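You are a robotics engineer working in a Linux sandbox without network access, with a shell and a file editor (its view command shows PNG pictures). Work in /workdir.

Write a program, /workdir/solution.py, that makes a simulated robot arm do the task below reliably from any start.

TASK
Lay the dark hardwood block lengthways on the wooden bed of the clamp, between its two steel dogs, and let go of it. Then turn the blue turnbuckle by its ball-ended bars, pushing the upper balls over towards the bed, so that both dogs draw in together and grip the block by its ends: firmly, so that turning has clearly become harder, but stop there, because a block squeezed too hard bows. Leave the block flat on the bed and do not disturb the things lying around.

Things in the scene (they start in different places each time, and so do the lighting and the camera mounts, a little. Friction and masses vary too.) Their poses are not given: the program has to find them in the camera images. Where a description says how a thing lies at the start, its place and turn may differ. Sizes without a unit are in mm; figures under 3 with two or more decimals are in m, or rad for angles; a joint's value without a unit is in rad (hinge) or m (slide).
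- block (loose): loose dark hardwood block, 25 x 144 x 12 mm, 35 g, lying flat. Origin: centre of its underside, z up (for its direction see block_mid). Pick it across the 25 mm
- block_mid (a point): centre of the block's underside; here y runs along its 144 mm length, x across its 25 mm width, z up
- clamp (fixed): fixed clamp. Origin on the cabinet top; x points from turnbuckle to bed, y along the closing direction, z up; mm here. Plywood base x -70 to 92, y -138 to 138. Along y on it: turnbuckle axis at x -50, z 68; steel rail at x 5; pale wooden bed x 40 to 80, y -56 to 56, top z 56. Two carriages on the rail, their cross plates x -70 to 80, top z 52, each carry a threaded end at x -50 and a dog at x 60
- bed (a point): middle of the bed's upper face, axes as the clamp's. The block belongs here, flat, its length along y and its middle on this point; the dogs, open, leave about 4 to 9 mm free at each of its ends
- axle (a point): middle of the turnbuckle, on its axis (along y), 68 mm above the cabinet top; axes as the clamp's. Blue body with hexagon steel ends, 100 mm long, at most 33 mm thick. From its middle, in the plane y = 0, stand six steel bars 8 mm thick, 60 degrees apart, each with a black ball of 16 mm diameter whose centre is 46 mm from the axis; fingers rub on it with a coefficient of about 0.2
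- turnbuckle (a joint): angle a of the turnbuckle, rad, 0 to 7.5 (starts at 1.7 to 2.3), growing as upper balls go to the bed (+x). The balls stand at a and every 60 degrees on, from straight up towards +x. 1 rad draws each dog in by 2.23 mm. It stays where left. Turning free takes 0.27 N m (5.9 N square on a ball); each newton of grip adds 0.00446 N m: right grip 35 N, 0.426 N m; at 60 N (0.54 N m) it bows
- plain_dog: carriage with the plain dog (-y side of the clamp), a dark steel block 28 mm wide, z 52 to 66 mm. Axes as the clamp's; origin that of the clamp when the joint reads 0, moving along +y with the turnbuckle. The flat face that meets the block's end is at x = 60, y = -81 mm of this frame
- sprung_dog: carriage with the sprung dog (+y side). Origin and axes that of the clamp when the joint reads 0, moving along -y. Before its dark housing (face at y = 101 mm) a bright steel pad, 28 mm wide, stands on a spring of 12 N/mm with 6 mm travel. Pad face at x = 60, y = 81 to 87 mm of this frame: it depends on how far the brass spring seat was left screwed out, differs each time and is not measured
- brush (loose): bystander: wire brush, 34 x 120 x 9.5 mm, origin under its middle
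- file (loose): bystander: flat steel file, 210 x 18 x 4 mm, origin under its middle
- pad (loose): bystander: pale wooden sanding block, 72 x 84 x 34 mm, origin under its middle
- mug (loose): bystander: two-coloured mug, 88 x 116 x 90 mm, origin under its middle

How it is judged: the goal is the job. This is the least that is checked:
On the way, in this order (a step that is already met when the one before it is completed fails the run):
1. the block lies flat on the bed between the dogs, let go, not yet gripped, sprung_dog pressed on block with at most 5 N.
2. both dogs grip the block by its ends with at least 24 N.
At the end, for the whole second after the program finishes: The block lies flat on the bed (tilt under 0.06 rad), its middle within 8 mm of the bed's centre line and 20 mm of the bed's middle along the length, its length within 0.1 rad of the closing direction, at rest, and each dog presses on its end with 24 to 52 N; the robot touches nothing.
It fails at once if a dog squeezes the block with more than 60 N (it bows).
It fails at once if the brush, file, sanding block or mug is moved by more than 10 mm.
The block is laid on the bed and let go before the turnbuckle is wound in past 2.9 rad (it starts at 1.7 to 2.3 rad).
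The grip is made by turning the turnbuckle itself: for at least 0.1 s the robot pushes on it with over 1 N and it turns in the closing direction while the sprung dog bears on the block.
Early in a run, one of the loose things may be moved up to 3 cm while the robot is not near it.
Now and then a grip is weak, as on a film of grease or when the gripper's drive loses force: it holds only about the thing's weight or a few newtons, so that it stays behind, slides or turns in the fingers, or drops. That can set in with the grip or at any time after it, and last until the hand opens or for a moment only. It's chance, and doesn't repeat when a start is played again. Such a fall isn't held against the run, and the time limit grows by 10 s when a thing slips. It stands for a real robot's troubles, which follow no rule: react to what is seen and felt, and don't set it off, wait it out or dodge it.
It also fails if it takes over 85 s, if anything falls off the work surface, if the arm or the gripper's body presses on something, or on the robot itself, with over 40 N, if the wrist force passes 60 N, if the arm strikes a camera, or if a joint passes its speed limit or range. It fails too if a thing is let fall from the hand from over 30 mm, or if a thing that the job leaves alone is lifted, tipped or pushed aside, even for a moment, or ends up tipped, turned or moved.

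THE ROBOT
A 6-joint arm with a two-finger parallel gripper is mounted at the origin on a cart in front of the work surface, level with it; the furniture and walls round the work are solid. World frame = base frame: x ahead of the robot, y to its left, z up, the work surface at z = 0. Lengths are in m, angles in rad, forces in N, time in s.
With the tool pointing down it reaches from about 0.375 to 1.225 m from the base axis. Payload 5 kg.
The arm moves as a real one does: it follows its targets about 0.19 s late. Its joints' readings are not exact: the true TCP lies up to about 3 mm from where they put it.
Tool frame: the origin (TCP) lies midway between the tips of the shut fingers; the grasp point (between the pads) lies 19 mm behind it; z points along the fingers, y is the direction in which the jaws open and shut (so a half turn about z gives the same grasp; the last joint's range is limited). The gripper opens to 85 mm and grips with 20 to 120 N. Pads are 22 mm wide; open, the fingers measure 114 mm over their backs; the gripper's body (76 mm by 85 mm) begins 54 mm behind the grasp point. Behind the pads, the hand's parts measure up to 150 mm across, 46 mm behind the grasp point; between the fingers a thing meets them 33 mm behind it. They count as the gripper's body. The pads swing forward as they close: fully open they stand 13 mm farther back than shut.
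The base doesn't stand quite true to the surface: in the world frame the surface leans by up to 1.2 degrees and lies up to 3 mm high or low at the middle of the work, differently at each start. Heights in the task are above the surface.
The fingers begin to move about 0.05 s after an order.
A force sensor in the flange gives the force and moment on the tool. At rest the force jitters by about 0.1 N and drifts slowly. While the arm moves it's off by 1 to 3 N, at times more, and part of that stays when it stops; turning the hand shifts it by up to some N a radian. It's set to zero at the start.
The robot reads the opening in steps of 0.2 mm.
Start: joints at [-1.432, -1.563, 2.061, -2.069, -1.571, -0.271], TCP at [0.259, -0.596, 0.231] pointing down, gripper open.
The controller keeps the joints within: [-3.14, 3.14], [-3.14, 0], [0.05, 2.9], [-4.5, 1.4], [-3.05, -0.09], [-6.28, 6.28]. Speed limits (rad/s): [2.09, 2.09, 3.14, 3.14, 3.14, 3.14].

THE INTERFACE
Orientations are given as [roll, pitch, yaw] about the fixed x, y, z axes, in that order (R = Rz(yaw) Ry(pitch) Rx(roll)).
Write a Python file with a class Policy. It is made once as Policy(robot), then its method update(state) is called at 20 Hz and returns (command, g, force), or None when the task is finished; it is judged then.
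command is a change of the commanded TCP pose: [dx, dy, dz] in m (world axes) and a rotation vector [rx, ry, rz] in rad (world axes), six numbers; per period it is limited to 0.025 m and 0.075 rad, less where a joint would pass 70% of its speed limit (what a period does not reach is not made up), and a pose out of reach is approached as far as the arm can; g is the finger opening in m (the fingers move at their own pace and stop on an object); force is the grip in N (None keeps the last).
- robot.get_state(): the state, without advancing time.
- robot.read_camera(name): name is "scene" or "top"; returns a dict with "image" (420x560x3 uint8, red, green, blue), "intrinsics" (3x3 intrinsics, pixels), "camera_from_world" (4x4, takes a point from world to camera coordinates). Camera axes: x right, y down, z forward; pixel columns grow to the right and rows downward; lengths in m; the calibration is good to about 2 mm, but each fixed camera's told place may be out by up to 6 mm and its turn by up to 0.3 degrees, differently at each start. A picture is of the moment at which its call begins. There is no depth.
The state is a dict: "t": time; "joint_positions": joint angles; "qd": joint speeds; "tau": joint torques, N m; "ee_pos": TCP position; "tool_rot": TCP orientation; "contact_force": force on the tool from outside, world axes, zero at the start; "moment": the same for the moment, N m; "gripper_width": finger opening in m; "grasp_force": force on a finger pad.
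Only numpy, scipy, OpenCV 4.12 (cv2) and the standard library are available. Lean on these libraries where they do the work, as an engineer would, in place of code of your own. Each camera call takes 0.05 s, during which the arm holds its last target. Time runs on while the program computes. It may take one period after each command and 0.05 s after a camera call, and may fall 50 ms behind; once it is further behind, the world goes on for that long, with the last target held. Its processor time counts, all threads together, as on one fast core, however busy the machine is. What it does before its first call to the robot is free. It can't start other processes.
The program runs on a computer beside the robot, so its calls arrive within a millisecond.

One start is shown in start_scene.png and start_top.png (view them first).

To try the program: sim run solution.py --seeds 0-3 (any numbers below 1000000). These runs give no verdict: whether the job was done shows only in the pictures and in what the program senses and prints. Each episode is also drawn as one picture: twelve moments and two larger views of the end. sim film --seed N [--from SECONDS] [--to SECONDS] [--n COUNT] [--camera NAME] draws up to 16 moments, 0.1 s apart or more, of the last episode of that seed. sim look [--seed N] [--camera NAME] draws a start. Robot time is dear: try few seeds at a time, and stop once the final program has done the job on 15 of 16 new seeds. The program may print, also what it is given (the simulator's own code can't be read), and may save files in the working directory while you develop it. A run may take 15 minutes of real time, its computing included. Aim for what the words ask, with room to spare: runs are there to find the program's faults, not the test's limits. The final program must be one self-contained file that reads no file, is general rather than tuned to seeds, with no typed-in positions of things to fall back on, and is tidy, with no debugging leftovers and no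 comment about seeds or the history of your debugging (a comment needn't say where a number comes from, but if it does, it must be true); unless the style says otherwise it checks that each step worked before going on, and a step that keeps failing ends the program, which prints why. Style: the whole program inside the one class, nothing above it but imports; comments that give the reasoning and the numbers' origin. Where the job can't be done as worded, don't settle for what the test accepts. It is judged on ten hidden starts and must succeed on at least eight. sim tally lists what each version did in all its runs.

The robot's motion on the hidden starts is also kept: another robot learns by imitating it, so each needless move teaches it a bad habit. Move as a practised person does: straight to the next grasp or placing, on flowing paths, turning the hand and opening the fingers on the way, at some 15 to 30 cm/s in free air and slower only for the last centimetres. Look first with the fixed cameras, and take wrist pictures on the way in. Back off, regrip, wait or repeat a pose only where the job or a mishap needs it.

View /workdir/start_scene.png

View /workdir/start_top.png

```bash
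cd /workdir; ls -la; sim --help; sim run --help; sim look --help; sim film --help; nproc; python3 -c "import cv2,scipy,numpy;print(cv2.__version__,scipy.__version__,numpy.__version__)"
```

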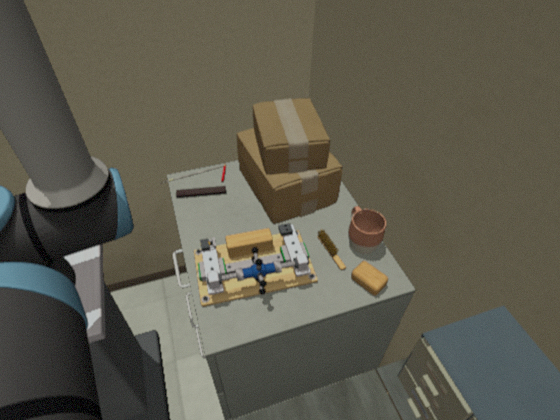

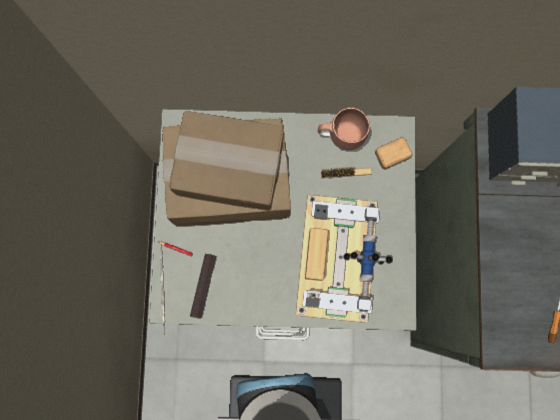

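```text
total 720
drwxr-xr-x  3 agent agent   4096 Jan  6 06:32 .
drwxr-xr-x 23 root  root    4096 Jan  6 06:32 ..
drwxr-xr-x  2 agent agent   4096 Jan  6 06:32 pics
-rw-r--r--  1 agent agent 395531 Jan  1  1970 start_scene.png
-rw-r--r--  1 agent agent 325511 Jan  1  1970 start_top.png
usage: sim [-h] {run,look,film,tally} ...

positional arguments:
  {run,look,film,tally}

options:
  -h, --help            show this help message and exit
usage: sim run [-h] [--seeds SEEDS] [--film] program

positional arguments:
  program

options:
  -h, --help     show this help message and exit
  --seeds SEEDS
  --film
usage: sim look [-h] [--seed SEED] [--camera CAMERA]

options:
  -h, --help       show this help message and exit
  --seed SEED
  --camera CAMERA
usage: sim film [-h] [--seed SEED] [--from START] [--to STOP] [--n N]
                [--camera CAMERA]

options:
  -h, --help       show this help message and exit
  --seed SEED
  --from START
  --to STOP
  --n N
  --camera CAMERA
4
4.12.0 1.16.1 2.3.5
```

```bash
cd /workdir; mkdir -p data; cat > grab.py <<'E'
import numpy as np, pickle, time, os
class Policy:
    def __init__(s, robot):
        s.r=robot
    def update(s, st):
        d={'st':st}
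        for n in ('top','scene'):
            d[n]=[s.r.read_camera(n) for _ in range(3)]
        k=len(os.listdir('/workdir/data'))
        pickle.dump(d,open('/workdir/data/g%d_%d.pkl'%(k,int(time.time()*1e6)%1000000),'wb'))
        np.set_printoptions(precision=4,suppress=True)
        print(k,st)
        for n in ('top','scene'): print(d[n][0]['intrinsics'],np.linalg.inv(d[n][0]['camera_from_world']))
        return None
E
time sim run grab.py --seeds 0-3; ls data pics
```

```text
seed 0: ran (1.6 s)
  peaks (forces smoothed over 0.04 s; joint_speed as a share of its limit): {'wrist_N': 0.05, 'joint_speed': 0.0}
  printed:
    2 {'t': 0.0, 'joint_positions': array([-1.432 , -1.5633,  2.0612, -2.0688, -1.5708, -0.271 ]), 'qd': array([ 0.0016, -0.0008, -0.0033, -0.0016, -0.0027, -0.0002]), 'tau': array([ -0.399 , -41.3098, -41.6692,  -4.144 ,  -0.0068,   0.0039]), 'ee_pos': array([ 0.259 , -0.5962,  0.2313]), 'tool_rot': array([ 3.1416, -0.0001, -1.161 ]), 'contact_force': array([0., 0., 0.]), 'moment': array([-0.0001, -0.0012,  0.0007]), 'grasp_force': 0.0, 'gripper_width': 0.08549}
    [[603.6924   0.     285.3789]
     [  0.     603.6924 210.2752]
     [  0.       0.       1.    ]] [[ 0.0026 -0.986   0.1666  0.4014]
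     [-1.     -0.0011  0.0092  0.0291]
     [-0.0088 -0.1666 -0.986   1.3695]
     [ 0.      0.      0.      1.    ]]
    [[384.9321   0.     273.5506]
     [  0.     384.9321 211.133 ]
     [  0.       0.       1.    ]] [[ 0.9459 -0.2407  0.2176  0.3756]
     [-0.3232 -0.6407  0.6965 -0.6825]
     [-0.0282 -0.7291 -0.6838  0.7562]
     [ 0.      0.      0.      1.    ]]
seed 1: ran (1.6 s)
  peaks (forces smoothed over 0.04 s; joint_speed as a share of its limit): {'wrist_N': 0.03, 'joint_speed': 0.0}
  printed:
    0 {'t': 0.0, 'joint_positions': array([-1.432 , -1.5633,  2.0612, -2.0688, -1.5708, -0.271 ]), 'qd': array([-0.0007,  0.0006, -0.0026, -0.0003,  0.0033,  0.0027]), 'tau': array([  0.684 , -42.0501, -41.4407,  -4.1222,   0.0403,   0.0088]), 'ee_pos': array([ 0.259 , -0.5962,  0.2313]), 'tool_rot': array([ 3.1416, -0.0001, -1.161 ]), 'contact_force': array([0., 0., 0.]), 'moment': array([0.0135, 0.009 , 0.0051]), 'grasp_force': 0.0, 'gripper_width': 0.08549}
    [[603.6924   0.     285.3789]
     [  0.     603.6924 210.2752]
     [  0.       0.       1.    ]] [[-0.019  -0.9918  0.1263  0.4233]
     [-0.9998  0.0182 -0.0078  0.0351]
     [ 0.0054 -0.1264 -0.992   1.3653]
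     [ 0.      0.      0.      1.    ]]
    [[384.9321   0.     273.5506]
     [  0.     384.9321 211.133 ]
     [  0.       0.       1.    ]] [[ 0.9442 -0.2401  0.2256  0.4042]
     [-0.329  -0.6517  0.6834 -0.6548]
     [-0.017  -0.7195 -0.6943  0.768 ]
     [ 0.      0.      0.      1.    ]]
seed 2: ran (1.6 s)
  peaks (forces smoothed over 0.04 s; joint_speed as a share of its limit): {'wrist_N': 0.05, 'joint_speed': 0.0}
  printed:
    1 {'t': 0.0, 'joint_positions': array([-1.432 , -1.5633,  2.0612, -2.0688, -1.5708, -0.271 ]), 'qd': array([-0.001 , -0.0013,  0.0017,  0.0014,  0.002 , -0.0024]), 'tau': array([ -0.6488, -41.1667, -41.7174,  -4.1486,  -0.0148,  -0.0068]), 'ee_pos': array([ 0.259 , -0.5962,  0.2313]), 'tool_rot': array([ 3.1416, -0.0001, -1.161 ]), 'contact_force': array([0., 0., 0.]), 'moment': array([-0.0002,  0.002 ,  0.0015]), 'grasp_force': 0.0, 'gripper_width': 0.08549}
    [[603.6924   0.     285.3789]
     [  0.     603.6924 210.2752]
     [  0.       0.       1.    ]] [[-0.029  -0.9857  0.1661  0.3821]
     [-0.9993  0.0322  0.0164  0.0068]
     [-0.0215 -0.1655 -0.986   1.3895]
     [ 0.      0.      0.      1.    ]]
    [[384.9321   0.     273.5506]
     [  0.     384.9321 211.133 ]
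     [  0.       0.       1.    ]] [[ 0.9492 -0.2142  0.2306  0.368 ]
     [-0.3147 -0.6526  0.6892 -0.6849]
     [ 0.0029 -0.7268 -0.6869  0.7586]
     [ 0.      0.      0.      1.    ]]
seed 3: ran (1.6 s)
  peaks (forces smoothed over 0.04 s; joint_speed as a share of its limit): {'wrist_N': 0.04, 'joint_speed': 0.0}
  printed:
    3 {'t': 0.0, 'joint_positions': array([-1.432 , -1.5633,  2.0612, -2.0688, -1.5708, -0.271 ]), 'qd': array([-0.0016,  0.0016,  0.0004,  0.0017, -0.0005, -0.0016]), 'tau': array([ -0.9434, -41.9473, -41.4817,  -4.1163,  -0.041 ,  -0.0016]), 'ee_pos': array([ 0.259 , -0.5962,  0.2313]), 'tool_rot': array([ 3.1416, -0.0001, -1.161 ]), 'contact_force': array([0., 0., 0.]), 'moment': array([-0.0106,  0.0017,  0.0081]), 'grasp_force': 0.0, 'gripper_width': 0.08549}
    [[603.6924   0.     285.3789]
     [  0.     603.6924 210.2752]
     [  0.       0.       1.    ]] [[-0.0122 -0.9855  0.1695  0.3748]
     [-0.9999  0.0138  0.0083  0.0177]
     [-0.0106 -0.1693 -0.9855  1.3792]
     [ 0.      0.      0.      1.    ]]
    [[384.9321   0.     273.5506]
     [  0.     384.9321 211.133 ]
     [  0.       0.       1.    ]] [[ 0.9578 -0.1683  0.2332  0.365 ]
     [-0.2852 -0.6599  0.6951 -0.667 ]
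     [ 0.0369 -0.7323 -0.68    0.763 ]
     [ 0.      0.      0.      1.    ]]
4 run
data:
g0_894654.pkl
g1_55327.pkl
g2_282811.pkl
g3_307158.pkl

pics:

real	0m7.715s
user	0m0.013s
sys	0m0.014s
```

```bash
cd /workdir; cat > v.py <<'E'
import pickle,glob,cv2,numpy as np
fs=sorted(glob.glob('data/g*.pkl'))
T=[];S=[]
for f in fs:
    d=pickle.load(open(f,'rb'))
    T.append(cv2.resize(d['top'][0]['image'][70:370,120:450,::-1],None,fx=2.5,fy=2.5,interpolation=cv2.INTER_CUBIC))
    S.append(cv2.resize(d['scene'][0]['image'][80:380,130:460,::-1],None,fx=2.5,fy=2.5,interpolation=cv2.INTER_CUBIC))
    a=np.array([x['image'] for x in d['top']]).astype(float); print(a.std(0,ddof=1).mean())
for n,L in(('T',T),('S',S)):
    cv2.imwrite(f'pics/{n}.png',np.vstack([np.hstack(L[:2]),np.hstack(L[2:4])]))
E
python3 v.py
```

View /workdir/pics/T.png

View /workdir/pics/S.png

```text
1.3025358563874887
1.3077049091235882
1.274817888668074
1.297035692412823
```

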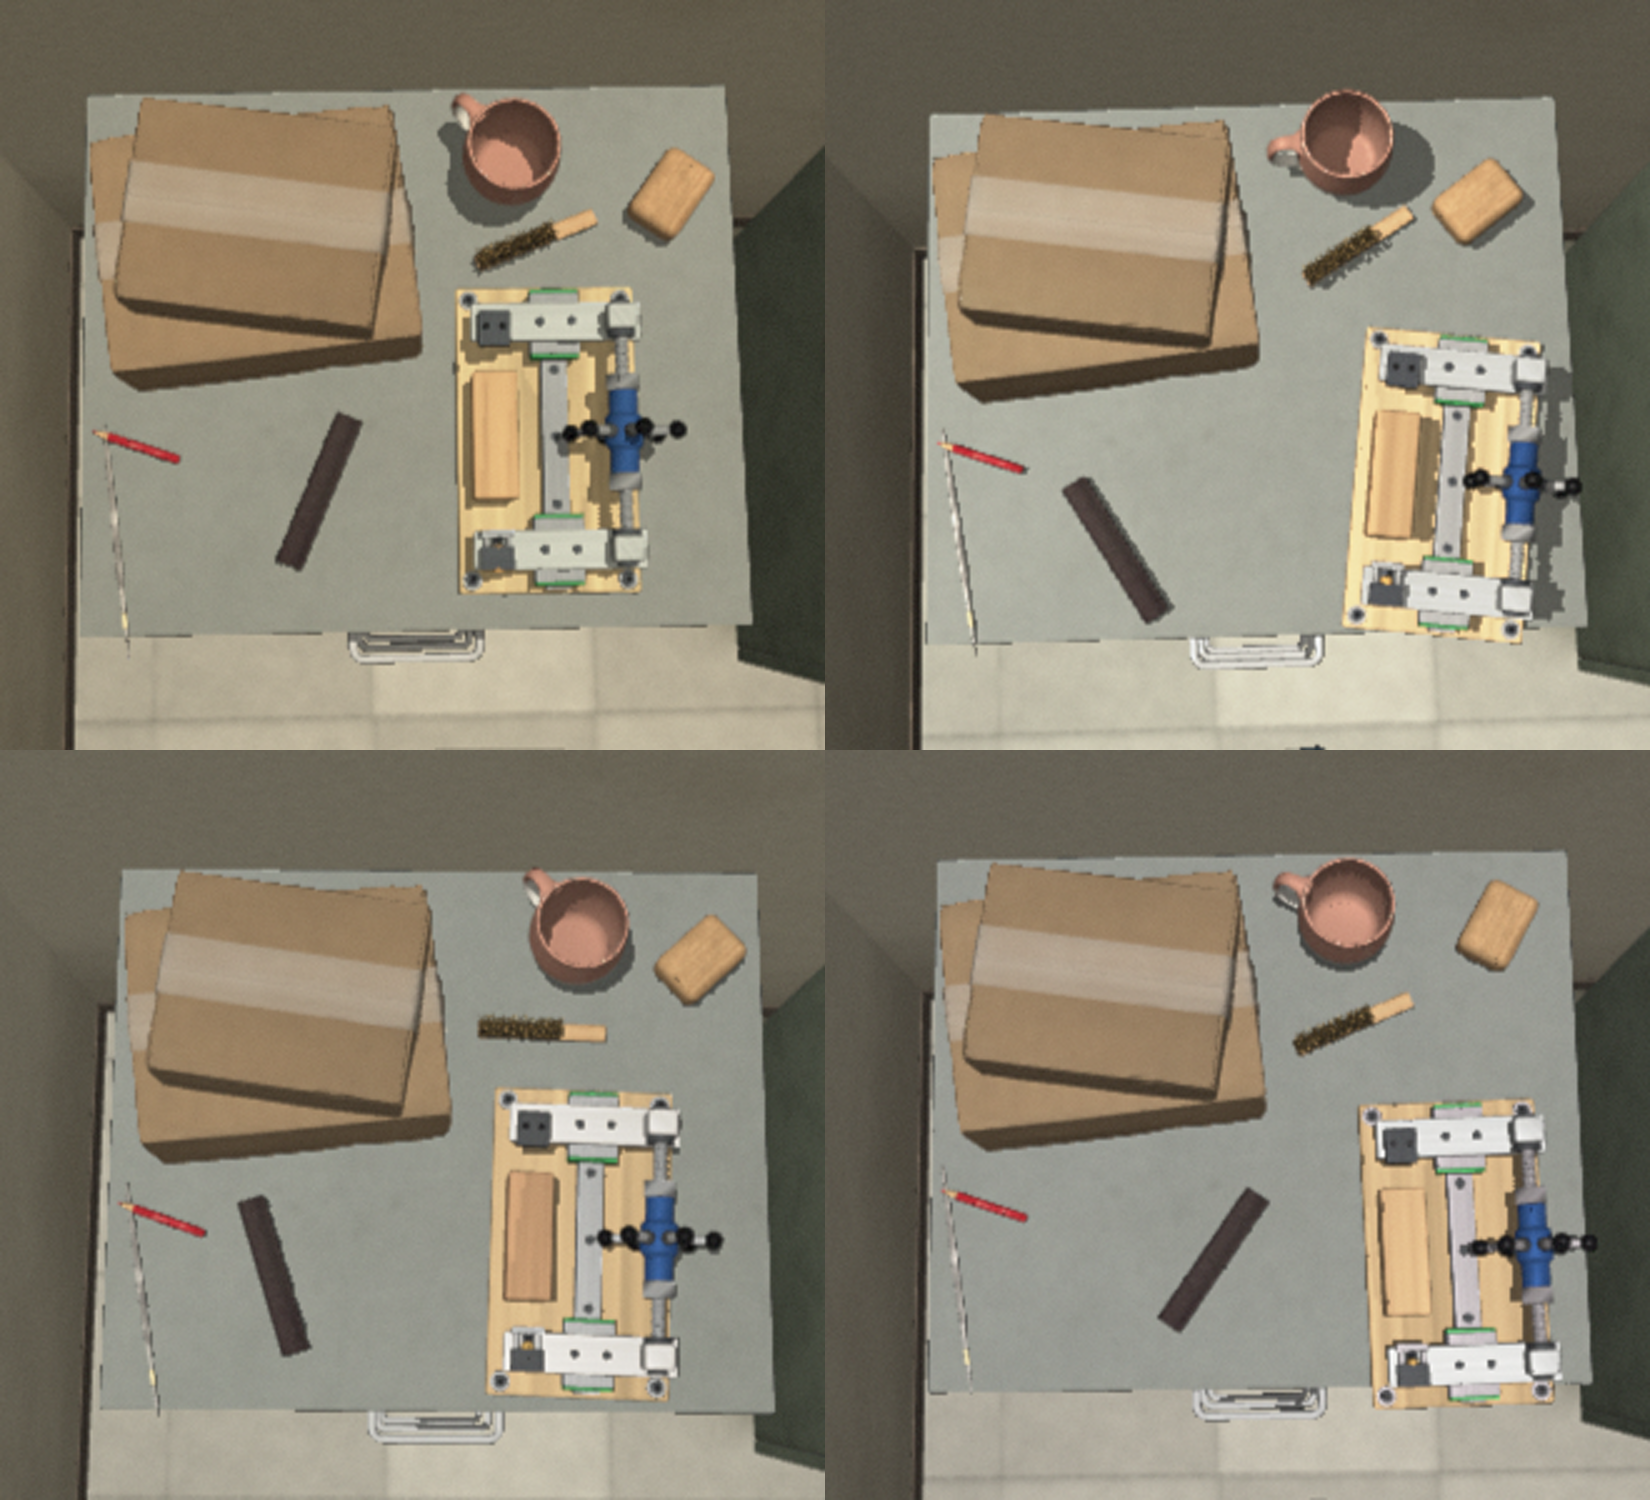

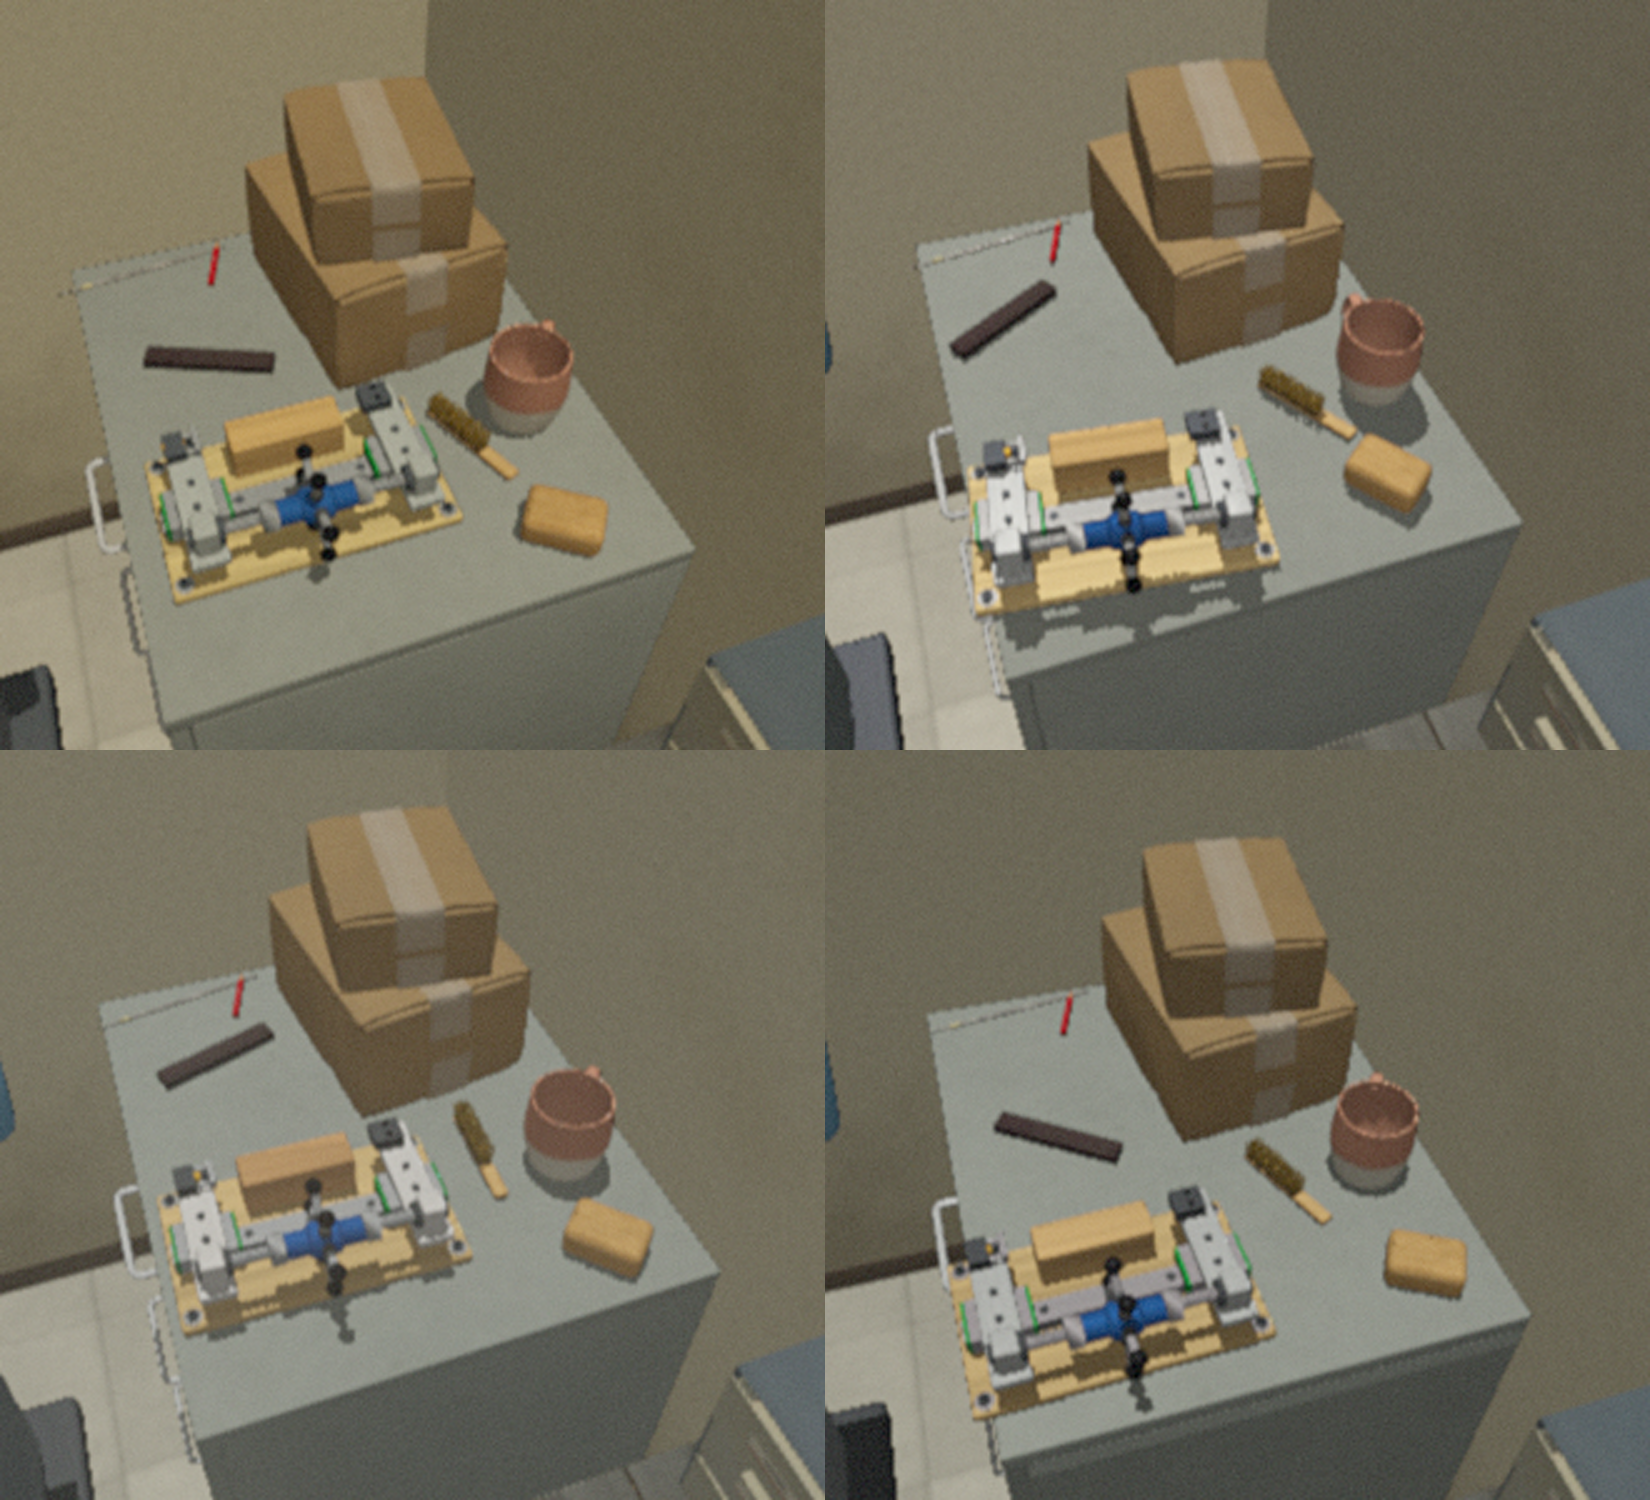

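```bash
cd /workdir; sed -i 's/range(3)/range(1)/; /print(/d; /for n in (.top.,.scene.): *$/!b' grab.py; cat grab.py; sim run grab.py --seeds 4-27 >/dev/null; ls data | wc -l; cat > v.py <<'E'
import pickle,glob,cv2,numpy as np
fs=sorted(glob.glob('data/g*.pkl'))
T=[];S=[]
for f in fs:
    d=pickle.load(open(f,'rb'))
    T.append(d['top'][0]['image'][80:360,130:440,::-1])
cv2.imwrite('pics/T.png',np.vstack([np.hstack(T[i*6:i*6+6]) for i in range(4)]))
L=[]
for f in fs[:2]:
    d=pickle.load(open(f,'rb'))
    o=[]
    for n in('top','scene'):
        im=d[n][0]['image'].astype(int); m=(im[...,2]-im[...,0]>60)&(im[...,2]>1.4*im[...,1]); v,u=np.nonzero(m); u=int(np.median(u));v=int(np.median(v))
        c=im[v-70:v+70,u-70:u+30] if n=='top' else im[v-80:v+60,u-75:u+75]
        o.append(cv2.resize(c[...,::-1].astype(np.uint8),None,fx=7,fy=7,interpolation=cv2.INTER_CUBIC))
    L.append(np.hstack(o))
cv2.imwrite('pics/S.png',np.vstack(L))
E
python3 v.py
```

View /workdir/pics/T.png

View /workdir/pics/S.png

```text
import numpy as np, pickle, time, os
class Policy:
    def __init__(s, robot):
        s.r=robot
    def update(s, st):
        d={'st':st}
        for n in ('top','scene'):
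            d[n]=[s.r.read_camera(n) for _ in range(1)]
        k=len(os.listdir('/workdir/data'))
        pickle.dump(d,open('/workdir/data/g%d_%d.pkl'%(k,int(time.time()*1e6)%1000000),'wb'))
        np.set_printoptions(precision=4,suppress=True)
        return None
28
```

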